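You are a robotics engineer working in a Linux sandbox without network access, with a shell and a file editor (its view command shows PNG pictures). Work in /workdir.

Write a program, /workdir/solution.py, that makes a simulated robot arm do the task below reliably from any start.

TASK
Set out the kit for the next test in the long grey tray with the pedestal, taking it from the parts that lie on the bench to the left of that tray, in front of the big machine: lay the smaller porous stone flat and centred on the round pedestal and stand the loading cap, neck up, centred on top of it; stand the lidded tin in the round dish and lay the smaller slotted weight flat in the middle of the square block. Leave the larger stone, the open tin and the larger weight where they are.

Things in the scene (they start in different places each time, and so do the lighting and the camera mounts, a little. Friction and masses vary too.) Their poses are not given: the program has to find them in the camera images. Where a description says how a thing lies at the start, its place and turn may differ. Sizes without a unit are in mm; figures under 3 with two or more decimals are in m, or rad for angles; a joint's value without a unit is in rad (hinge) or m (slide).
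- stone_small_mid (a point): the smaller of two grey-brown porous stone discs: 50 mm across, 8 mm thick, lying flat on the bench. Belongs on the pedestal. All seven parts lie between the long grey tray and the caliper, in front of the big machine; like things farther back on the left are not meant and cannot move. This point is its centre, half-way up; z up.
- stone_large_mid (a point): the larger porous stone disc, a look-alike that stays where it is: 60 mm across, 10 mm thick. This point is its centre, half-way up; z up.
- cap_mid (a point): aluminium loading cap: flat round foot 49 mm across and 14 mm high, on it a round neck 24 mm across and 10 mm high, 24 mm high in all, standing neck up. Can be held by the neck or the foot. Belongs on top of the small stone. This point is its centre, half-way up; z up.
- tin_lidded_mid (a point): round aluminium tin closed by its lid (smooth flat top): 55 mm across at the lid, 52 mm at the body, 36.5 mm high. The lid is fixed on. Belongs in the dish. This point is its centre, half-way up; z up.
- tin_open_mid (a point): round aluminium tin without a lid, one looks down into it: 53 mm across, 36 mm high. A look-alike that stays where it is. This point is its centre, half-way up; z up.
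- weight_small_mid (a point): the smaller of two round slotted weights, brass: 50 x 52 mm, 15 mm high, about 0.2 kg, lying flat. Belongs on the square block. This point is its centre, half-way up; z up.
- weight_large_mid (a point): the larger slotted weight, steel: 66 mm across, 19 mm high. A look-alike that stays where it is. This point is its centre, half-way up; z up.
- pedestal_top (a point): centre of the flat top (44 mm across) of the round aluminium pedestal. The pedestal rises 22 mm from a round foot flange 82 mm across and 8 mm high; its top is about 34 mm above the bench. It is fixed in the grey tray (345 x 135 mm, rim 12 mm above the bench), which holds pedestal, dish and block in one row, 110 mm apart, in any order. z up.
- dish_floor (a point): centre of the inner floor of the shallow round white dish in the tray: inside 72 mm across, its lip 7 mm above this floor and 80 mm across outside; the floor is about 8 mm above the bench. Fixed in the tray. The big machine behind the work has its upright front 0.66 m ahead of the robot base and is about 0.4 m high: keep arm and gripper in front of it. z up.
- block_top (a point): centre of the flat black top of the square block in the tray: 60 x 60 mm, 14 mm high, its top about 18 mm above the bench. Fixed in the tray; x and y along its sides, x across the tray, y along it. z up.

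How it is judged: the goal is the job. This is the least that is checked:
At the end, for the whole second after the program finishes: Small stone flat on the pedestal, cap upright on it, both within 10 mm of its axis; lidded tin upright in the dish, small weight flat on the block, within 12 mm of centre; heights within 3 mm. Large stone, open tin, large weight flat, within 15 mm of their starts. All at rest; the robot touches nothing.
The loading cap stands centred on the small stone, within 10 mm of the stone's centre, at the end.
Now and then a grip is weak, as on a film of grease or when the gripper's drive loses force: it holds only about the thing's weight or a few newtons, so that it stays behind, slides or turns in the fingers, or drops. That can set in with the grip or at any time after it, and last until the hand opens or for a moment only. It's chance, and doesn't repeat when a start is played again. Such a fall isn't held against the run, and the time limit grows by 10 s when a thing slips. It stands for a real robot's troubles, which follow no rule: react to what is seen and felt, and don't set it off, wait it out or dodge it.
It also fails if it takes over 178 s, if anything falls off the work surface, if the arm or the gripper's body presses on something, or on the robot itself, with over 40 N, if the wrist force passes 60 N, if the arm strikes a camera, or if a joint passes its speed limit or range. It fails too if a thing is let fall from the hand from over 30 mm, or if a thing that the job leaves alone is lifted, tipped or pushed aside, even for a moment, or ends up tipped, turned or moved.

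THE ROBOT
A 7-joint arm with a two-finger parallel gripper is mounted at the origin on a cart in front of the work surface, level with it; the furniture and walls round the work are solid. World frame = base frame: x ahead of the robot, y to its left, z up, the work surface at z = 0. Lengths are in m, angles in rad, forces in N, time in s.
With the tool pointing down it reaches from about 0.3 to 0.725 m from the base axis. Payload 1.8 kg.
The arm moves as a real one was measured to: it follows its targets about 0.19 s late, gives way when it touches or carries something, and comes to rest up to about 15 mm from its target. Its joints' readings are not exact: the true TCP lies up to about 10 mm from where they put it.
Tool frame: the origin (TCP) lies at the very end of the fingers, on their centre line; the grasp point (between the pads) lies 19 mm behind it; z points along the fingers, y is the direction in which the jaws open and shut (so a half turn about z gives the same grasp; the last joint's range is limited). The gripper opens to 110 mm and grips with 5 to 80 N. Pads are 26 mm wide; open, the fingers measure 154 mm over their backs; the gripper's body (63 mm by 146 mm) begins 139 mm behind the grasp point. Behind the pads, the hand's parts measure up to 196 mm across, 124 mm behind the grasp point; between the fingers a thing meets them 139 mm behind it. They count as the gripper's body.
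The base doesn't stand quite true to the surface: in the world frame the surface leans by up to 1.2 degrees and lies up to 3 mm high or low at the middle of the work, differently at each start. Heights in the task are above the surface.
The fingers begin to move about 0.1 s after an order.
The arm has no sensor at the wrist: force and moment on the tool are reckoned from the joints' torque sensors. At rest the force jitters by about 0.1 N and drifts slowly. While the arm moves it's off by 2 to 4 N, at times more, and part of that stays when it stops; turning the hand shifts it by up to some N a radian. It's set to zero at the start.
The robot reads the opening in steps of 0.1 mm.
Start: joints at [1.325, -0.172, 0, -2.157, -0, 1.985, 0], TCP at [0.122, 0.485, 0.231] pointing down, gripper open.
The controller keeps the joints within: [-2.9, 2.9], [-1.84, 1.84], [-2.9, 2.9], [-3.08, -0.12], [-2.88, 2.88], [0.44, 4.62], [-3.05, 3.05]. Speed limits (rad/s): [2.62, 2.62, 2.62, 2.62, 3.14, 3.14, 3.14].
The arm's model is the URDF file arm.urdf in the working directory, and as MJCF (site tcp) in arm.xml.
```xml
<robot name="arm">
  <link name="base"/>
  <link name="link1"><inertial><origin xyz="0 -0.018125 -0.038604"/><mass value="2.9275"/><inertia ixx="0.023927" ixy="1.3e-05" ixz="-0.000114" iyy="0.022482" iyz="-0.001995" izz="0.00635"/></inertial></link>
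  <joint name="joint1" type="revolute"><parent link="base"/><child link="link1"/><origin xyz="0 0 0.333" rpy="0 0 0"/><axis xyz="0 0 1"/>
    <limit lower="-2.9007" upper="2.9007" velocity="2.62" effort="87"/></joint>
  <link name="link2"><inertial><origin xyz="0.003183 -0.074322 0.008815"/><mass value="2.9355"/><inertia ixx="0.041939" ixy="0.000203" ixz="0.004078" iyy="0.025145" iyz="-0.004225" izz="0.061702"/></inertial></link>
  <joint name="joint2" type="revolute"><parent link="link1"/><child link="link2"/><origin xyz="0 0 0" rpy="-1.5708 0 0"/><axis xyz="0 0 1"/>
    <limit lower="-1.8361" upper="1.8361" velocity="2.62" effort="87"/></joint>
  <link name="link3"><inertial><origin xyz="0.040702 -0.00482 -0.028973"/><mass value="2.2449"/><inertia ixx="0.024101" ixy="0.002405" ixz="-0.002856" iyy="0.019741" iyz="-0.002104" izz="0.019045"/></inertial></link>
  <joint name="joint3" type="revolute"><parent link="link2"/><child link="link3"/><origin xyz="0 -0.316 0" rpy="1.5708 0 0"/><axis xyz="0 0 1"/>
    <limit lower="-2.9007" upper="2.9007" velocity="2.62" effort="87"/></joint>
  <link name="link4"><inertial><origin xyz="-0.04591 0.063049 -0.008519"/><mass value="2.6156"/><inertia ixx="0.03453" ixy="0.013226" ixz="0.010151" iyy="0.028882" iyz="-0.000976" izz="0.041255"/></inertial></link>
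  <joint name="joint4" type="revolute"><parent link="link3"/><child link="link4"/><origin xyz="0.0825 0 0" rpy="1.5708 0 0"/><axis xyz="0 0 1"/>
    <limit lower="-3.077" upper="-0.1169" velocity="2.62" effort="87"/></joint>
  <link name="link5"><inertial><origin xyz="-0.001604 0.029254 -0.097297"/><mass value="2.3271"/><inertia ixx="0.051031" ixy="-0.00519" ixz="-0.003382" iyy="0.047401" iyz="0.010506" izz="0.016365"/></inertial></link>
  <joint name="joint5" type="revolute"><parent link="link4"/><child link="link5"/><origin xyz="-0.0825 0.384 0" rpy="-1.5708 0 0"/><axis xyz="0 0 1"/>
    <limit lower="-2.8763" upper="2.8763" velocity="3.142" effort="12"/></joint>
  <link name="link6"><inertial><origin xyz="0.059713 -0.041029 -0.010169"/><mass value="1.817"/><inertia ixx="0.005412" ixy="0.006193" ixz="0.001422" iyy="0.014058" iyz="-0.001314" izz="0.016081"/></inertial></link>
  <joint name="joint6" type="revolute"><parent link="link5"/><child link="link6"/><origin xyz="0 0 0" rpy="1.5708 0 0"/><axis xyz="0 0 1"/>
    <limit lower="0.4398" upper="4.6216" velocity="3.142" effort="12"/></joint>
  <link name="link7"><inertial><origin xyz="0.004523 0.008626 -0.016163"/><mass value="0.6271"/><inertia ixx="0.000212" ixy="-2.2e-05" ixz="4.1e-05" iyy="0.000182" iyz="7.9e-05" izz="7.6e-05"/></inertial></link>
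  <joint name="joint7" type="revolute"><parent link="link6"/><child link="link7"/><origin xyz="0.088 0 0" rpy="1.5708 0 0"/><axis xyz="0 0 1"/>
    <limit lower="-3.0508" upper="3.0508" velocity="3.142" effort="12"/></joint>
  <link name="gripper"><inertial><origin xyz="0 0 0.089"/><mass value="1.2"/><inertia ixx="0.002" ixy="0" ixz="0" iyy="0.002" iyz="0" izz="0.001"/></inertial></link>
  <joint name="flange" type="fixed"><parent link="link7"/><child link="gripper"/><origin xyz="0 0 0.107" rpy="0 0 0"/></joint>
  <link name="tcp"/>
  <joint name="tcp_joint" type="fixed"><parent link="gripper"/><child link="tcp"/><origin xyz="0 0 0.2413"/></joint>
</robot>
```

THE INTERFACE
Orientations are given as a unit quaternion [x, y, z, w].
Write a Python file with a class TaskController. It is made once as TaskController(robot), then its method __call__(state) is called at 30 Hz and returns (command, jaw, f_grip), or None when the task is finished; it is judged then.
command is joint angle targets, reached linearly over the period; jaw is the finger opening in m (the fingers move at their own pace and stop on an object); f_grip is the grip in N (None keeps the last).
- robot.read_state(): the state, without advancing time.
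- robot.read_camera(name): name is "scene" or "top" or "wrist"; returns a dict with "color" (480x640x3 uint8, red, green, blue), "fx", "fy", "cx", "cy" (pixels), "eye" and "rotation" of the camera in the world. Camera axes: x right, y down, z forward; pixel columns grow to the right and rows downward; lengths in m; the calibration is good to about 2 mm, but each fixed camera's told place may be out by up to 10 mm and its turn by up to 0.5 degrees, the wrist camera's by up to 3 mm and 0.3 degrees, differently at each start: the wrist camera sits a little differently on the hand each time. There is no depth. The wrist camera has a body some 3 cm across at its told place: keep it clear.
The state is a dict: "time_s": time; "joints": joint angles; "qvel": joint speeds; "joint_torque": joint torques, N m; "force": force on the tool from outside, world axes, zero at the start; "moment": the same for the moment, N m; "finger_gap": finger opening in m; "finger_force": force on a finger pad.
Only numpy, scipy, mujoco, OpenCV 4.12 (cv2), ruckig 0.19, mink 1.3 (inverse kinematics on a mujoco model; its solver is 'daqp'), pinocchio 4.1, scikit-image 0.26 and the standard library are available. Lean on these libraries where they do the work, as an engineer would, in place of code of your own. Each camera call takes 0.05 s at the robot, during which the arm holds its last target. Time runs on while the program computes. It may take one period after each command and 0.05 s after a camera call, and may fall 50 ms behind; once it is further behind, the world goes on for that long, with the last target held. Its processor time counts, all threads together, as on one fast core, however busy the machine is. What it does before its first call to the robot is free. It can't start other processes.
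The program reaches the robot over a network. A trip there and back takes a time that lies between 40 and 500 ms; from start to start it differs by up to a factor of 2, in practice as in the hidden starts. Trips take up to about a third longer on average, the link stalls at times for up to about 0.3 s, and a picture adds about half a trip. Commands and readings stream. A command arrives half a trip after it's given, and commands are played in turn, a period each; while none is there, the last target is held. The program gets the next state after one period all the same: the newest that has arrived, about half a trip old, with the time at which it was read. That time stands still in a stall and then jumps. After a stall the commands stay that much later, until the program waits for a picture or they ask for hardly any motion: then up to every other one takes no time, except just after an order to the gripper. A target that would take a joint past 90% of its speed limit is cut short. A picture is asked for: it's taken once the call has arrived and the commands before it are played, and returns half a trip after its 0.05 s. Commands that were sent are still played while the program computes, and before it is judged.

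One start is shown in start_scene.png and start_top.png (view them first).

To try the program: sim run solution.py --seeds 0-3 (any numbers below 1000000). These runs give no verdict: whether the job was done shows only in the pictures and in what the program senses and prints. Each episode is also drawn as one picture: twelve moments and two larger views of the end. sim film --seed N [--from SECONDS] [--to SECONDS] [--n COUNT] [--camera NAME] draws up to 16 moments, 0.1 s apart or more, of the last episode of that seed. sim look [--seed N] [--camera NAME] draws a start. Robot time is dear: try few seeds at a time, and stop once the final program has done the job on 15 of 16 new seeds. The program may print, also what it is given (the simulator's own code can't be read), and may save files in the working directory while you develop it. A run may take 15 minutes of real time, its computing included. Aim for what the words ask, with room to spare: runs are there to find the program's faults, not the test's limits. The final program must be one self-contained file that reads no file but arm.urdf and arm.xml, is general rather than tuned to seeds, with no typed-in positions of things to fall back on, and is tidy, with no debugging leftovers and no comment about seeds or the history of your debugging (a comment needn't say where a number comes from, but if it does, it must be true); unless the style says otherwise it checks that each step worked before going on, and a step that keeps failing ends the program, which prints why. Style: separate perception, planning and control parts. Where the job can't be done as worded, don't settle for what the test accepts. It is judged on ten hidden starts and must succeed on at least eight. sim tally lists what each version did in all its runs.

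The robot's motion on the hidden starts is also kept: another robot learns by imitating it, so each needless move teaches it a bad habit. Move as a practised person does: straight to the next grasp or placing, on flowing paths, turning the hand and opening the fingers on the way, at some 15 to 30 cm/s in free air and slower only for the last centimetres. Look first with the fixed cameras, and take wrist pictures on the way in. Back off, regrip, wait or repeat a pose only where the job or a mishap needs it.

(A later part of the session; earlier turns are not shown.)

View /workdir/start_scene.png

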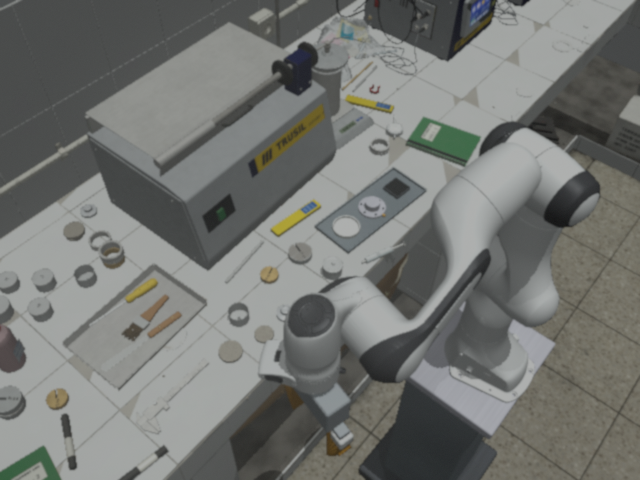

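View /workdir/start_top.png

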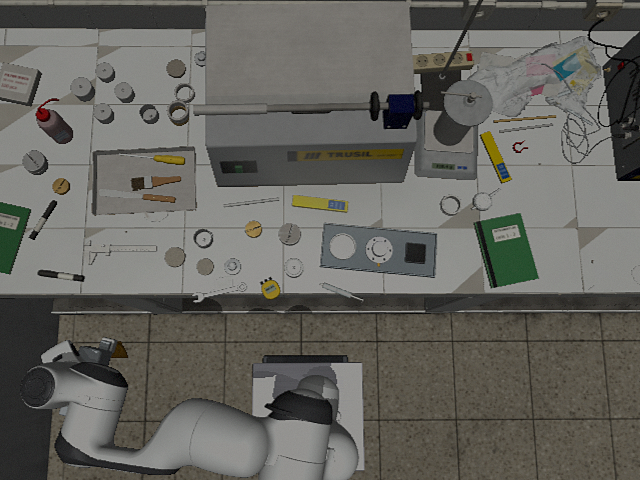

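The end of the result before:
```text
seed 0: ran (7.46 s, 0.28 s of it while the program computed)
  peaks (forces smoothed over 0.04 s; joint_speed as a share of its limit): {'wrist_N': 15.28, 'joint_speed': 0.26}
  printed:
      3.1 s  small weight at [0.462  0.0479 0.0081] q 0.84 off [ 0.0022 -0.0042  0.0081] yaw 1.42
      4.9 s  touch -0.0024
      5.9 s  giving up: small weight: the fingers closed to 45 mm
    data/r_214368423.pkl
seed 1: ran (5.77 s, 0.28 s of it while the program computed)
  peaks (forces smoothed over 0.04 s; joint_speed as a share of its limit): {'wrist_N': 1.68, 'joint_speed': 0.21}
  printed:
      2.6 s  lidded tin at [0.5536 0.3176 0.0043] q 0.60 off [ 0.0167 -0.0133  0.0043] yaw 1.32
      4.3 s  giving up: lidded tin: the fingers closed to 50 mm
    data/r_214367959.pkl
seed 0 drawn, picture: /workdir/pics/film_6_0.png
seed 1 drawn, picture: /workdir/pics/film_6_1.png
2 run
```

```bash
cd /workdir; cat > dev/show.py <<'E'
import sys,pickle,numpy as np
np.set_printoptions(precision=1,suppress=True,linewidth=220)
log,pics,txt=pickle.load(open(sys.argv[1],'rb'))
a,b,st=(float(x) for x in sys.argv[2:5])
for i,l in enumerate(log):
    for k,t in txt:
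        if k==i and a<=l['time_s']<=b: print('   >>',t)
    if any(p['i']==i for p in pics) and a<=l['time_s']<=b: print('   PIC')
    if a<=l['time_s']<=b and i%st==0: print(i,'%.2f'%l['time_s'],l['ref']*1e3,'%.2f'%l['yaw'],'err',(l['tcp']-l['ref'])*1e3,'dq',(l['joints']-l['qr'])*1e3,'F',l['force'],'jaw %.0f gap %.1f ff %.1f cpu %.0f'%(l['jaw']*1e3,l['finger_gap']*1e3,l['finger_force'],l['cpu']*1e3))
E
python dev/show.py data/r_214368423.pkl 2.5 9 1;python dev/show.py data/r_214367959.pkl 3.3 9 1
```

View /workdir/pics/film_6_0.png

```text
60 2.54 [418.6 104.7 110. ] 1.41 err [-57.6  73.2  21.8] dq [ 216.5 -129.7   -5.   -60.7    0.   -68.6  234.3] F [-1.4  0.4 -1.2] jaw 72 gap 71.9 ff 0.0 cpu 0
61 2.58 [424.1  97.7 107.9] 1.41 err [-57.7  73.1  21.9] dq [ 213.6 -135.1   -5.   -67.1    0.   -67.6  231.3] F [-0.3  0.  -0.5] jaw 72 gap 71.9 ff 0.0 cpu 1
62 2.58 [429.5  90.8 105.7] 1.42 err [-61.7  78.3  23.5] dq [ 226.3 -147.8   -5.   -75.8    0.   -71.5  245.2] F [ 0.3  0.7 -0.7] jaw 72 gap 71.9 ff 0.0 cpu 0
63 2.61 [434.7  84.1 103.6] 1.42 err [-62.7  79.6  24. ] dq [ 227.3 -155.1   -5.   -82.7    0.   -71.9  246.4] F [ 0.1  0.3 -1.1] jaw 72 gap 71.9 ff 0.0 cpu 0
64 2.64 [439.5  78.  101.5] 1.42 err [-61.9  78.7  24.1] dq [ 221.7 -158.7   -5.   -87.7    0.   -70.3  240.5] F [ 0.7  0.4 -0.7] jaw 72 gap 71.9 ff 0.0 cpu 0
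65 2.71 [443.9  72.4  99.4] 1.42 err [-55.1  70.2  22.3] dq [ 193.9 -149.1   -5.   -86.     0.   -62.   210.5] F [-0.8  0.3 -2. ] jaw 72 gap 71.9 ff 0.0 cpu 0
66 2.73 [447.7  67.5  97.3] 1.42 err [-54.7  69.8  23. ] dq [ 190.6 -152.5   -5.   -89.     0.   -62.2  207. ] F [-1.  -0.1 -2. ] jaw 72 gap 71.9 ff 0.0 cpu 1
67 2.77 [451.   63.3  95.2] 1.42 err [-52.4  67.   23.1] dq [ 180.5 -151.2   -5.   -88.9    0.   -60.7  196.2] F [-1.   0.8 -1.6] jaw 72 gap 71.9 ff 0.0 cpu 0
68 2.79 [453.7  59.8  93. ] 1.42 err [-50.9  65.2  23.7] dq [ 173.9 -151.6   -5.   -88.8    0.   -61.1  189.1] F [-1.3  0.9 -0.9] jaw 72 gap 71.9 ff 0.0 cpu 0
69 2.83 [455.9  57.1  90.9] 1.42 err [-47.5  60.9  23.9] dq [ 160.8 -147.1   -5.   -85.1    0.   -60.   174.9] F [-1.5 -0.  -0.1] jaw 72 gap 71.9 ff 0.0 cpu 0
70 2.87 [457.5  55.   88.9] 1.42 err [-42.1  54.1  23.4] dq [ 141.5 -137.2   -5.   -77.4    0.   -57.4  153.9] F [-1.8 -0.5 -0.8] jaw 72 gap 71.9 ff 0.0 cpu 0
71 2.90 [458.7  53.6  87.1] 1.42 err [-37.7  48.5  23.2] dq [ 125.8 -128.5   -5.   -70.1    0.   -55.9  136.8] F [-0.5  0.3 -0.7] jaw 72 gap 71.9 ff 0.0 cpu 1
72 2.93 [459.3  52.7  85.9] 1.42 err [-32.8  42.3  22.4] dq [ 109.2 -117.5   -5.   -61.5    0.   -53.4  118.6] F [ 0.5  1.  -0.8] jaw 72 gap 71.9 ff 0.0 cpu 0
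73 2.98 [459.6  52.3  85.2] 1.42 err [-26.4  34.1  20.5] dq [  88.  -100.7   -5.   -49.8    0.   -48.1   95.4] F [ 0.4  1.2 -0.6] jaw 72 gap 71.9 ff 0.0 cpu 0
74 3.00 [459.8  52.1  85. ] 1.42 err [-22.6  29.3  19.2] dq [ 75.8 -90.3  -5.  -42.7   0.  -44.6  82.1] F [ 0.3  0.4 -1.2] jaw 72 gap 71.9 ff 0.0 cpu 0
75 3.02 [459.8  52.1  85. ] 1.42 err [-19.   24.7  17.7] dq [ 64.2 -79.5  -5.  -35.8   0.  -40.8  69.3] F [ 0.5 -0.1 -1.7] jaw 72 gap 71.9 ff 0.0 cpu 0
   >> small weight at [0.462  0.0479 0.0081] q 0.84 off [ 0.0022 -0.0042  0.0081] yaw 1.42
   PIC
76 3.06 [459.8  52.1  85. ] 1.42 err [-14.7  19.   15.6] dq [ 50.1 -65.8  -5.  -27.1   0.  -35.7  53.9] F [ 2.6  0.5 -1.7] jaw 72 gap 71.9 ff 0.0 cpu 31
77 3.49 [459.9  51.9  84.7] 1.42 err [ 0.3 -0.9  0.7] dq [ 2.6 -1.5 -4.9  0.3  0.  -1.  -0.4] F [-1.3  0.5 -0. ] jaw 72 gap 71.9 ff 0.0 cpu 0
78 3.52 [460.2  51.4  84. ] 1.42 err [ 0.3 -0.4  1.6] dq [ 3.8 -3.4 -4.9  0.6  0.  -2.9  0.7] F [-1.1  0.6 -0.2] jaw 72 gap 71.9 ff 0.0 cpu 0
79 3.56 [460.6  50.6  82.6] 1.42 err [0.  0.4 3.1] dq [ 5.5 -7.  -4.9  1.1  0.  -6.5  2.5] F [-1.2  0.6 -0.3] jaw 72 gap 71.9 ff 0.0 cpu 0
80 3.59 [461.   49.7  80.4] 1.42 err [-0.3  1.3  5.4] dq [  7.5 -12.4  -4.9   2.    0.  -12.6   4.5] F [-1.3  0.7 -0.4] jaw 72 gap 71.9 ff 0.0 cpu 0
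81 3.62 [461.5  48.9  77.3] 1.42 err [-0.7  2.2  8.6] dq [  9.4 -19.5  -4.9   3.5   0.  -21.    6.4] F [-1.3  0.5 -0.5] jaw 72 gap 71.9 ff 0.0 cpu 0
82 3.65 [461.8  48.3  73.4] 1.42 err [-0.9  2.8 12.6] dq [ 10.8 -28.   -4.9   5.8   0.  -31.8   7.8] F [-1.3  0.5 -0.5] jaw 72 gap 71.9 ff 0.0 cpu 0
83 3.68 [462.   48.   68.9] 1.42 err [-1.   3.1 17.1] dq [ 11.5 -37.4  -4.9   8.9   0.  -44.2   8.5] F [-1.3  0.6 -0.5] jaw 72 gap 71.9 ff 0.0 cpu 0
84 3.72 [462.   47.9  64.1] 1.42 err [-1.   3.2 22. ] dq [ 11.7 -47.5  -4.9  12.3   0.  -57.6   8.6] F [-1.3  0.6 -0.6] jaw 72 gap 71.9 ff 0.0 cpu 0
85 3.75 [462.   47.9  59.1] 1.42 err [-1.   3.2 26.9] dq [ 11.7 -58.1  -4.9  15.6   0.  -71.5   8.6] F [-1.3  0.6 -0.7] jaw 72 gap 71.9 ff 0.0 cpu 0
86 3.77 [462.   47.9  54.1] 1.42 err [-1.1  3.2 31.9] dq [ 11.7 -68.8  -4.9  18.7   0.  -85.3   8.6] F [-1.4  0.6 -0.5] jaw 72 gap 71.9 ff 0.0 cpu 0
87 3.80 [462.   47.9  49.1] 1.42 err [-1.1  3.  36.8] dq [ 11.4 -79.3  -4.9  21.6   0.  -99.    8.3] F [-1.4  0.8 -0.1] jaw 72 gap 71.9 ff 0.0 cpu 0
88 3.85 [462.   47.9  44.1] 1.42 err [-1.1  2.5 41. ] dq [  10.3  -88.6   -4.9   24.3    0.  -111.7    7.3] F [-1.7  0.6  0.3] jaw 72 gap 71.9 ff 0.0 cpu 0
89 3.89 [462.   47.9  39.1] 1.42 err [-0.9  1.7 44.7] dq [   8.5  -96.7   -4.9   26.8    0.  -122.9    5.6] F [-1.5  0.8  0.7] jaw 72 gap 71.9 ff 0.0 cpu 0
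90 3.92 [462.   47.9  34.1] 1.42 err [-0.5  0.7 47.9] dq [   6.4 -103.6   -4.9   29.1    0.  -132.5    3.6] F [-2.1  0.9  1. ] jaw 72 gap 71.9 ff 0.0 cpu 0
91 3.95 [462.   47.9  29.4] 1.42 err [-0.2 -0.  50.8] dq [   4.7 -109.8   -4.9   30.9    0.  -141.1    2. ] F [-2.   0.6  1.2] jaw 72 gap 71.9 ff 0.0 cpu 0
92 3.98 [462.   47.9  25.2] 1.42 err [ 0.3 -0.9 51.7] dq [   2.7 -112.1   -4.9   31.4    0.  -144.1    0. ] F [-1.6  0.6  1.5] jaw 72 gap 71.9 ff 0.0 cpu 0
93 4.02 [462.   47.9  21.6] 1.42 err [ 0.6 -1.6 51.1] dq [   1.1 -111.5   -4.9   30.3    0.  -142.6   -1.4] F [-1.7  1.4  1.2] jaw 72 gap 71.9 ff 0.0 cpu 0
94 4.05 [462.   47.9  19. ] 1.42 err [ 0.6 -2.  48.9] dq [   0.4 -107.9   -4.9   27.8    0.  -137.    -2.1] F [-1.6  1.6  0.2] jaw 72 gap 71.9 ff 0.0 cpu 0
95 4.09 [462.   47.9  17. ] 1.42 err [ 0.2 -2.1 44.2] dq [   0.3  -99.2   -4.9   23.6    0.  -125.    -2.3] F [-1.6  2.4 -0.4] jaw 72 gap 71.9 ff 0.0 cpu 0
96 4.12 [462.   47.9  15.6] 1.42 err [-0.1 -2.1 40.2] dq [   0.3  -91.6   -4.9   20.2    0.  -114.6   -2.3] F [-0.9  0.7 -0.5] jaw 72 gap 71.9 ff 0.0 cpu 0
97 4.16 [462.   47.9  14.5] 1.42 err [-0.4 -2.2 35.9] dq [   0.3  -83.1   -4.9   17.     0.  -103.6   -2.3] F [-1.1  1.7 -0.3] jaw 72 gap 71.9 ff 0.0 cpu 0
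98 4.17 [462.   47.9  13.5] 1.42 err [-0.6 -2.2 34.3] dq [  0.3 -80.   -4.9  15.7   0.  -99.3  -2.3] F [-1.2  1.8 -0.8] jaw 72 gap 71.9 ff 0.0 cpu 0
99 4.19 [462.   47.9  12.5] 1.42 err [-0.7 -2.2 32.8] dq [  0.3 -76.9  -4.9  14.4   0.  -95.1  -2.3] F [-1.5  1.9 -1. ] jaw 72 gap 71.9 ff 0.0 cpu 1
100 4.22 [462.   47.9  11.5] 1.42 err [-0.8 -2.2 28.7] dq [  0.3 -68.1  -4.9  11.9   0.  -84.   -2.3] F [-0.1  1.4 -0.6] jaw 72 gap 71.9 ff 0.0 cpu 0
101 4.28 [462.   47.9  10.5] 1.42 err [-0.8 -2.3 21.1] dq [  0.3 -50.9  -4.9   8.    0.  -63.   -2.3] F [-0.2  0.9 -1.6] jaw 72 gap 71.9 ff 0.0 cpu 0
102 4.33 [462.   47.9   9.5] 1.42 err [-0.8 -2.3 16.4] dq [  0.3 -40.1  -4.9   6.    0.  -50.1  -2.3] F [-1.2  1.  -2.9] jaw 72 gap 71.9 ff 0.0 cpu 0
103 4.36 [462.   47.9   8.5] 1.42 err [-0.7 -2.3 13.6] dq [  0.3 -33.3  -4.9   4.9   0.  -42.   -2.3] F [-1.4  0.4 -4. ] jaw 72 gap 71.9 ff 0.0 cpu 0
104 4.39 [462.   47.9   7.5] 1.42 err [-0.6 -2.3 11.5] dq [  0.3 -28.2  -4.9   4.2   0.  -36.1  -2.3] F [-1.8  0.4 -4.1] jaw 72 gap 71.9 ff 0.0 cpu 0
105 4.42 [462.   47.9   6.5] 1.42 err [-0.6 -2.3 10.7] dq [  0.3 -26.4  -4.9   4.    0.  -33.8  -2.3] F [-1.8  0.8 -4.1] jaw 72 gap 71.9 ff 0.0 cpu 0
106 4.45 [462.   47.9   5.5] 1.42 err [-0.4 -2.3 10.2] dq [  0.3 -24.9  -4.9   3.8   0.  -31.8  -2.3] F [-1.3  0.4 -3.7] jaw 72 gap 71.9 ff 0.0 cpu 0
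107 4.47 [462.   47.9   4.5] 1.42 err [-0.3 -2.3 10.4] dq [  0.3 -25.4  -4.9   3.8   0.  -31.9  -2.3] F [-1.2  0.6 -2.8] jaw 72 gap 71.9 ff 0.0 cpu 0
108 4.51 [462.   47.9   3.5] 1.42 err [-0.  -2.2 10.7] dq [  0.3 -26.   -4.9   3.9   0.  -31.9  -2.3] F [-1.2  0.2 -2. ] jaw 72 gap 71.9 ff 0.0 cpu 0
109 4.54 [462.   47.9   2.5] 1.42 err [ 0.2 -2.2 11.1] dq [  0.3 -27.   -4.9   3.9   0.  -32.2  -2.3] F [-1.3  0.4 -1.4] jaw 72 gap 71.9 ff 0.0 cpu 1
110 4.58 [462.   47.9   1.5] 1.42 err [ 0.5 -2.2 11.5] dq [  0.3 -27.9  -4.9   3.9   0.  -32.5  -2.3] F [-1.2  0.4 -1.6] jaw 72 gap 71.9 ff 0.0 cpu 0
111 4.59 [462.   47.9   0.5] 1.42 err [ 0.6 -2.2 12.2] dq [  0.3 -29.6  -4.9   3.9   0.  -34.   -2.3] F [-1.3  0.3 -1.4] jaw 72 gap 71.9 ff 0.0 cpu 0
112 4.62 [462.   47.9  -0.5] 1.42 err [ 0.7 -2.2 12.4] dq [  0.3 -30.2  -4.9   3.8   0.  -34.1  -2.3] F [-1.7  0.3 -1.3] jaw 72 gap 71.9 ff 0.0 cpu 0
113 4.68 [462.   47.9  -1.5] 1.42 err [ 0.7 -2.2 11.8] dq [  0.3 -28.9  -4.9   3.5   0.  -32.1  -2.3] F [-1.9  0.3 -1.3] jaw 72 gap 71.9 ff 0.0 cpu 0
114 4.72 [462.   47.9  -2.5] 1.42 err [ 0.7 -2.2 11.6] dq [  0.3 -28.4  -4.9   3.2   0.  -31.4  -2.3] F [-1.7  0.6 -1.2] jaw 72 gap 71.9 ff 0.0 cpu 0
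115 4.76 [462.   47.9  -3.5] 1.42 err [ 0.7 -2.2 11.5] dq [  0.3 -28.4  -4.9   3.    0.  -31.2  -2.3] F [-1.4  0.2 -1.7] jaw 72 gap 71.9 ff 0.0 cpu 0
116 4.78 [462.   47.9  -4.5] 1.42 err [ 0.6 -2.2 11.7] dq [  0.3 -29.   -4.9   2.9   0.  -31.8  -2.3] F [-1.8  0.2 -1.5] jaw 72 gap 71.9 ff 0.0 cpu 0
117 4.82 [462.   47.9  -5.5] 1.42 err [ 0.7 -2.2 11.6] dq [  0.3 -28.9  -4.9   2.8   0.  -31.5  -2.3] F [-2.7  0.2  2.1] jaw 72 gap 71.9 ff 2.4 cpu 0
118 4.86 [462.   47.9  -6.5] 1.42 err [ 1.  -2.2 12.1] dq [  0.3 -29.8  -4.9   2.8   0.  -31.6  -2.3] F [-5.6 -0.1  8.9] jaw 72 gap 71.9 ff 5.8 cpu 0
   >> touch -0.0024
119 4.89 [462.   47.9  -7.4] 1.42 err [ 1.1 -2.2 13.1] dq [  0.3 -32.6  -4.9   2.9   0.  -34.2  -2.3] F [-5.3  0.2  7.8] jaw 72 gap 71.9 ff 4.4 cpu 0
120 4.92 [462.   47.9  -8.2] 1.42 err [ 1.1 -2.2 13.9] dq [  0.3 -34.6  -4.9   3.    0.  -36.2  -2.3] F [-5.4  0.1  7.2] jaw 72 gap 71.9 ff 4.4 cpu 0
121 4.95 [462.   47.9  -8.5] 1.42 err [ 1.  -2.2 14.2] dq [  0.3 -35.4  -4.9   2.9   0.  -37.   -2.3] F [-5.4  0.1  7.3] jaw 72 gap 71.9 ff 4.4 cpu 0
122 4.98 [462.   47.9  -8.1] 1.42 err [ 1.  -2.2 13.8] dq [  0.3 -34.4  -4.9   2.9   0.  -36.   -2.3] F [-5.2  0.1  7.2] jaw 72 gap 71.9 ff 4.5 cpu 0
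123 5.03 [462.   47.9  -6.9] 1.42 err [ 1.  -2.2 12.6] dq [  0.3 -31.3  -4.9   2.7   0.  -32.6  -2.3] F [-5.4  0.1  7.5] jaw 72 gap 71.9 ff 4.6 cpu 0
124 5.06 [462.   47.9  -5.1] 1.42 err [ 1.  -2.2 10.7] dq [  0.3 -26.4  -4.9   2.3   0.  -27.2  -2.3] F [-5.4  0.   8.1] jaw 72 gap 71.9 ff 4.8 cpu 0
125 5.09 [462.   47.9  -2.7] 1.42 err [ 1.  -2.2  8.3] dq [  0.3 -20.5  -4.9   1.7   0.  -20.3  -2.3] F [-5.8  0.1  9. ] jaw 72 gap 71.9 ff 5.3 cpu 0
126 5.12 [462.   47.9  -0.2] 1.42 err [ 1.1 -2.2  5.7] dq [  0.3 -13.9  -4.9   1.    0.  -12.6  -2.3] F [-6.3 -0.1 10. ] jaw 72 gap 71.9 ff 5.8 cpu 0
127 5.16 [462.   47.9   2.4] 1.42 err [ 1.1 -2.2  3.1] dq [ 0.3 -7.4 -4.9  0.3  0.  -5.1 -2.3] F [-6.7 -0.2 11.2] jaw 72 gap 71.9 ff 6.4 cpu 0
128 5.18 [462.   47.9   4.7] 1.42 err [ 1.1 -2.2  0.7] dq [ 0.3 -1.5 -4.9 -0.4  0.   1.7 -2.3] F [-6.9 -0.2 12. ] jaw 72 gap 71.9 ff 6.7 cpu 0
129 5.22 [462.   47.9   6.6] 1.42 err [ 1.1 -2.2 -1.2] dq [ 0.3  3.3 -4.9 -0.9  0.   7.3 -2.3] F [-7.2 -0.3 12.9] jaw 72 gap 71.9 ff 7.1 cpu 0
130 5.24 [462.   47.9   7.8] 1.42 err [ 1.1 -2.2 -2.5] dq [ 0.3  6.5 -4.9 -1.3  0.  11.  -2.3] F [-7.5 -0.2 13.2] jaw 72 gap 71.9 ff 7.3 cpu 0
131 5.28 [462.   47.9   8.5] 1.42 err [ 1.1 -2.2 -3.1] dq [ 0.3  8.  -4.9 -1.5  0.  12.7 -2.3] F [-7.5 -0.3 13.1] jaw 72 gap 71.9 ff 7.3 cpu 0
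132 5.32 [462.   47.9   8.7] 1.42 err [ 1.3 -2.1 -3.1] dq [ 0.3  7.9 -4.9 -1.6  0.  13.3 -2.3] F [-7.  -0.1  9.2] jaw 72 gap 71.9 ff 5.6 cpu 0
133 5.35 [462.   47.9   8.7] 1.42 err [ 1.2 -2.1 -2.7] dq [ 0.3  6.5 -4.9 -2.4  0.  13.2 -2.3] F [-4.9  0.3  3.9] jaw 72 gap 71.9 ff 2.8 cpu 0
134 5.39 [462.   47.9   8.7] 1.42 err [ 0.9 -2.2 -1.9] dq [ 0.3  3.5 -4.9 -3.7  0.  11.9 -2.3] F [-2.2  0.4 -1.5] jaw 40 gap 71.9 ff 0.0 cpu 0
135 5.42 [462.   47.9   8.7] 1.42 err [ 0.9 -2.2 -1.3] dq [ 0.3  1.7 -4.9 -4.2  0.  11.2 -2.3] F [-2.3  0.2 -1.6] jaw 40 gap 71.9 ff 0.0 cpu 0
136 5.45 [462.   47.9   8.7] 1.42 err [ 1.  -2.2 -0.4] dq [ 0.3 -0.6 -4.9 -4.3  0.   9.5 -2.3] F [-1.6 -0.1 -1.2] jaw 40 gap 71.9 ff 0.0 cpu 0
137 5.47 [462.   47.9   8.7] 1.42 err [ 1.  -2.2  0.3] dq [ 0.3 -2.3 -4.9 -4.3  0.   8.  -2.3] F [-1.8  0.1 -1.3] jaw 40 gap 71.9 ff 0.0 cpu 0
138 5.50 [462.   47.9   8.7] 1.42 err [ 1.  -2.2  0.9] dq [ 0.3 -4.  -4.9 -4.3  0.   6.3 -2.3] F [-1.7 -0.  -1.5] jaw 40 gap 71.9 ff 0.0 cpu 0
139 5.53 [462.   47.9   8.7] 1.42 err [ 0.8 -2.2  1.6] dq [ 0.3 -5.9 -4.9 -4.2  0.   3.7 -2.3] F [-1.7 -0.3 -1.4] jaw 40 gap 71.9 ff 0.0 cpu 0
140 5.59 [462.   47.9   8.7] 1.42 err [ 0.4 -2.2  2.2] dq [ 0.3 -7.2 -4.9 -3.2  0.  -0.2 -2.3] F [-1.8 -0.1 -1. ] jaw 40 gap 71.9 ff 0.0 cpu 0
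141 5.61 [462.   47.9   8.7] 1.42 err [ 0.3 -2.2  2.2] dq [ 0.3 -7.1 -4.9 -3.   0.  -0.8 -2.3] F [-1.4  0.1 -1.3] jaw 40 gap 71.9 ff 0.0 cpu 0
142 5.64 [462.   47.9   8.7] 1.42 err [ 0.1 -2.2  2. ] dq [ 0.3 -6.9 -4.9 -2.9  0.  -1.5 -2.3] F [-1.9 -0.  -1.8] jaw 40 gap 71.9 ff 0.0 cpu 0
143 5.68 [462.   47.9   8.7] 1.42 err [-0.2 -2.3  1.8] dq [ 0.3 -6.6 -4.9 -2.9  0.  -2.1 -2.3] F [-1.7 -0.4 -1.9] jaw 40 gap 71.9 ff 0.0 cpu 0
144 5.72 [462.   47.9   8.7] 1.42 err [-0.4 -2.3  1.8] dq [ 0.3 -6.6 -4.9 -2.9  0.  -2.5 -2.3] F [-1.6 -0.3 -1.8] jaw 40 gap 71.9 ff 0.0 cpu 0
145 5.75 [462.   47.9   8.7] 1.42 err [-0.3 -2.3  1.8] dq [ 0.3 -6.6 -4.9 -2.9  0.  -2.5 -2.3] F [-1.4 -0.3 -1.8] jaw 40 gap 69.0 ff 0.0 cpu 0
146 5.78 [462.   47.9   8.7] 1.42 err [-0.2 -2.3  1.9] dq [ 0.3 -6.6 -4.9 -2.8  0.  -2.5 -2.3] F [-1.6 -0.3 -1.7] jaw 40 gap 60.4 ff 0.0 cpu 0
147 5.82 [462.   47.9   8.7] 1.42 err [-0.2 -2.3  1.9] dq [ 0.3 -6.6 -4.9 -2.6  0.  -2.5 -2.3] F [-1.8 -0.  -1.2] jaw 40 gap 50.6 ff 0.6 cpu 1
148 5.86 [462.   47.9   8.7] 1.42 err [-0.4 -2.3  1.9] dq [ 0.3 -6.6 -4.9 -2.4  0.  -3.6 -2.4] F [-1.5  0.1 -3.4] jaw 40 gap 45.3 ff 35.0 cpu 0
149 5.89 [462.   47.9   8.7] 1.42 err [-0.5 -2.3  1.9] dq [ 0.3 -6.6 -4.9 -2.4  0.  -3.9 -2.4] F [-1.2 -0.  -2.4] jaw 40 gap 45.3 ff 35.0 cpu 0
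77 3.31 [553.2 317.9  54.1] 1.32 err [-12.1   8.4  25.5] dq [ 23.7 -53.5  -2.5 -10.9   0.  -42.1  23.1] F [-1.8  2.6  0.7] jaw 75 gap 75.0 ff 0.0 cpu 0
78 3.34 [553.5 317.7  51.8] 1.32 err [-10.4   7.   24.4] dq [ 20.4 -50.3  -2.4  -8.9   0.  -41.   19.9] F [-1.9  2.5  0.2] jaw 75 gap 75.0 ff 0.0 cpu 0
79 3.37 [553.6 317.7  49.4] 1.32 err [-8.9  5.6 23.9] dq [ 17.3 -47.9  -2.4  -6.8   0.  -41.   17. ] F [-1.5  3.   0.3] jaw 75 gap 75.0 ff 0.0 cpu 1
80 3.40 [553.6 317.6  46.8] 1.32 err [-6.7  3.6 22.4] dq [ 12.9 -43.3  -2.4  -3.9   0.  -39.7  12.7] F [-1.2  1.6  0.6] jaw 75 gap 75.0 ff 0.0 cpu 0
81 3.41 [553.6 317.6  43.6] 1.32 err [-6.2  3.1 24.5] dq [ 11.8 -45.9  -2.4  -2.    0.  -44.3  11.6] F [-0.7  1.8  0.6] jaw 75 gap 75.0 ff 0.0 cpu 1
82 3.44 [553.6 317.6  40. ] 1.32 err [-4.1  1.2 23.9] dq [  7.5 -42.8  -2.4   1.2   0.  -44.8   7.5] F [-0.6  1.5  0.2] jaw 75 gap 75.0 ff 0.0 cpu 1
83 3.49 [553.6 317.6  36.1] 1.32 err [-1.5 -1.2 21.9] dq [  2.1 -37.2  -2.4   4.8   0.  -43.3   2.3] F [ 1.2  1.3 -1.5] jaw 75 gap 75.0 ff 0.0 cpu 0
84 3.53 [553.6 317.6  32.2] 1.32 err [-0.1 -2.6 21.9] dq [ -0.8 -35.7  -2.5   7.1   0.  -44.7  -0.6] F [ 2.2  2.1 -1.9] jaw 75 gap 75.0 ff 0.0 cpu 0
85 3.56 [553.6 317.6  28.5] 1.32 err [ 0.4 -3.  23.7] dq [ -1.8 -38.2  -2.4   8.5   0.  -48.6  -1.5] F [ 1.9  2.  -1.7] jaw 75 gap 75.0 ff 0.0 cpu 0
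86 3.59 [553.6 317.6  25.3] 1.32 err [ 0.7 -3.2 24.8] dq [ -2.2 -39.5  -2.4   9.6   0.  -51.2  -2.1] F [ 2.   2.5 -1.2] jaw 75 gap 75.0 ff 0.0 cpu 0
87 3.63 [553.6 317.6  22.7] 1.32 err [ 0.8 -3.  24.8] dq [ -2.2 -39.3  -2.3   9.9   0.  -51.3  -2.1] F [ 1.7  2.5 -0.9] jaw 75 gap 75.0 ff 0.0 cpu 0
88 3.67 [553.6 317.6  20.9] 1.32 err [ 0.8 -2.7 23.7] dq [ -2.2 -37.7  -1.9   9.2   0.  -48.8  -2.1] F [ 1.   2.6 -0.7] jaw 75 gap 75.0 ff 0.0 cpu 0
89 3.69 [553.6 317.6  19.9] 1.32 err [ 0.8 -2.7 23.4] dq [ -2.2 -37.4  -1.9   9.    0.  -48.2  -2.1] F [ 1.   2.4 -1. ] jaw 75 gap 75.0 ff 0.0 cpu 0
90 3.73 [553.6 317.6  19.5] 1.32 err [ 0.8 -2.7 20.3] dq [ -2.2 -32.5  -1.9   7.5   0.  -41.9  -2.2] F [ 1.3  2.7 -1. ] jaw 75 gap 75.0 ff 0.0 cpu 0
91 3.77 [553.6 317.6  19.3] 1.32 err [ 0.8 -2.7 17. ] dq [ -2.2 -27.5  -1.9   6.1   0.  -35.4  -2.1] F [ 0.8  3.7 -2.2] jaw 75 gap 75.0 ff 0.0 cpu 0
92 3.80 [553.6 317.6  19.3] 1.32 err [ 0.8 -2.7 13.4] dq [ -2.2 -21.8  -1.9   4.6   0.  -28.2  -2.2] F [ 0.7  3.9 -2.3] jaw 75 gap 75.0 ff 0.0 cpu 0
93 3.83 [553.6 317.6  19.3] 1.32 err [ 0.8 -2.7  9.7] dq [ -2.2 -16.   -1.9   3.2   0.  -21.1  -2.2] F [ 0.3  3.5 -3.1] jaw 43 gap 75.0 ff 0.0 cpu 1
94 3.87 [553.6 317.6  19.3] 1.32 err [ 0.8 -2.7  6.3] dq [ -2.2 -10.5  -1.9   2.    0.  -14.5  -2.2] F [ 0.1  3.1 -2.5] jaw 43 gap 75.0 ff 0.0 cpu 0
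95 3.90 [553.6 317.6  19.3] 1.32 err [ 0.8 -2.7  3.3] dq [-2.2 -5.7 -1.9  1.1  0.  -8.8 -2.1] F [-0.1  3.  -1.8] jaw 43 gap 75.0 ff 0.0 cpu 0
96 3.93 [553.6 317.6  19.3] 1.32 err [ 0.8 -2.7  1.1] dq [-2.2 -2.1 -1.9  0.5  0.  -4.5 -2.1] F [ 0.8  2.8 -1.9] jaw 43 gap 75.0 ff 0.0 cpu 0
97 3.97 [553.6 317.6  19.3] 1.32 err [ 0.8 -2.7 -0.2] dq [-2.2  0.2 -1.9  0.1  0.  -1.8 -2.2] F [ 0.5  2.7 -1.8] jaw 43 gap 75.0 ff 0.0 cpu 0
98 4.00 [553.6 317.6  19.3] 1.32 err [ 0.9 -2.7 -0.8] dq [-2.2  1.2 -1.9 -0.   0.  -0.5 -2.1] F [ 0.1  2.8 -1.6] jaw 43 gap 75.0 ff 0.0 cpu 0
99 4.03 [553.6 317.6  19.3] 1.32 err [ 1.  -2.6 -0.8] dq [-2.2  1.2 -1.9 -0.   0.  -0.1 -2.1] F [-0.1  2.6 -0.7] jaw 43 gap 75.0 ff 0.0 cpu 0
100 4.07 [553.6 317.6  19.3] 1.32 err [ 1.2 -2.5 -0.7] dq [-2.2  1.2 -1.9 -0.   0.   0.7 -2.2] F [ 0.4  3.1 -0.3] jaw 43 gap 75.0 ff 0.0 cpu 0
101 4.11 [553.6 317.6  19.3] 1.32 err [ 1.4 -2.4 -0.7] dq [-2.2  1.3 -1.9 -0.   0.   1.2 -2.1] F [ 0.4  3.1 -1.1] jaw 43 gap 74.4 ff 0.0 cpu 0
102 4.12 [553.6 317.6  19.3] 1.32 err [ 1.4 -2.4 -0.7] dq [-2.2  1.3 -1.9 -0.   0.   1.2 -2.1] F [ 0.1  2.8 -0.9] jaw 43 gap 71.9 ff 0.0 cpu 0
103 4.16 [553.6 317.6  19.3] 1.32 err [ 1.4 -2.4 -0.7] dq [-2.2  1.3 -1.9 -0.   0.   1.3 -2.1] F [ 0.1  3.  -0.9] jaw 43 gap 63.3 ff 0.0 cpu 0
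104 4.21 [553.6 317.6  19.3] 1.32 err [ 1.4 -2.4 -0.7] dq [-2.2  1.3 -1.9 -0.   0.   1.3 -2.1] F [ 0.2  2.8 -1.2] jaw 43 gap 50.5 ff 9.4 cpu 0
105 4.23 [553.6 317.6  19.3] 1.32 err [ 1.4 -2.3 -0.7] dq [-2.2  1.3 -1.9 -0.   0.   1.4 -2.2] F [ 0.1  2.8 -1. ] jaw 43 gap 49.6 ff 35.0 cpu 0
106 4.27 [553.6 317.6  19.3] 1.32 err [ 1.4 -2.3 -0.7] dq [-2.2  1.3 -1.9 -0.   0.   1.4 -2.1] F [ 0.1  2.9 -1.1] jaw 43 gap 49.6 ff 35.0 cpu 0
```

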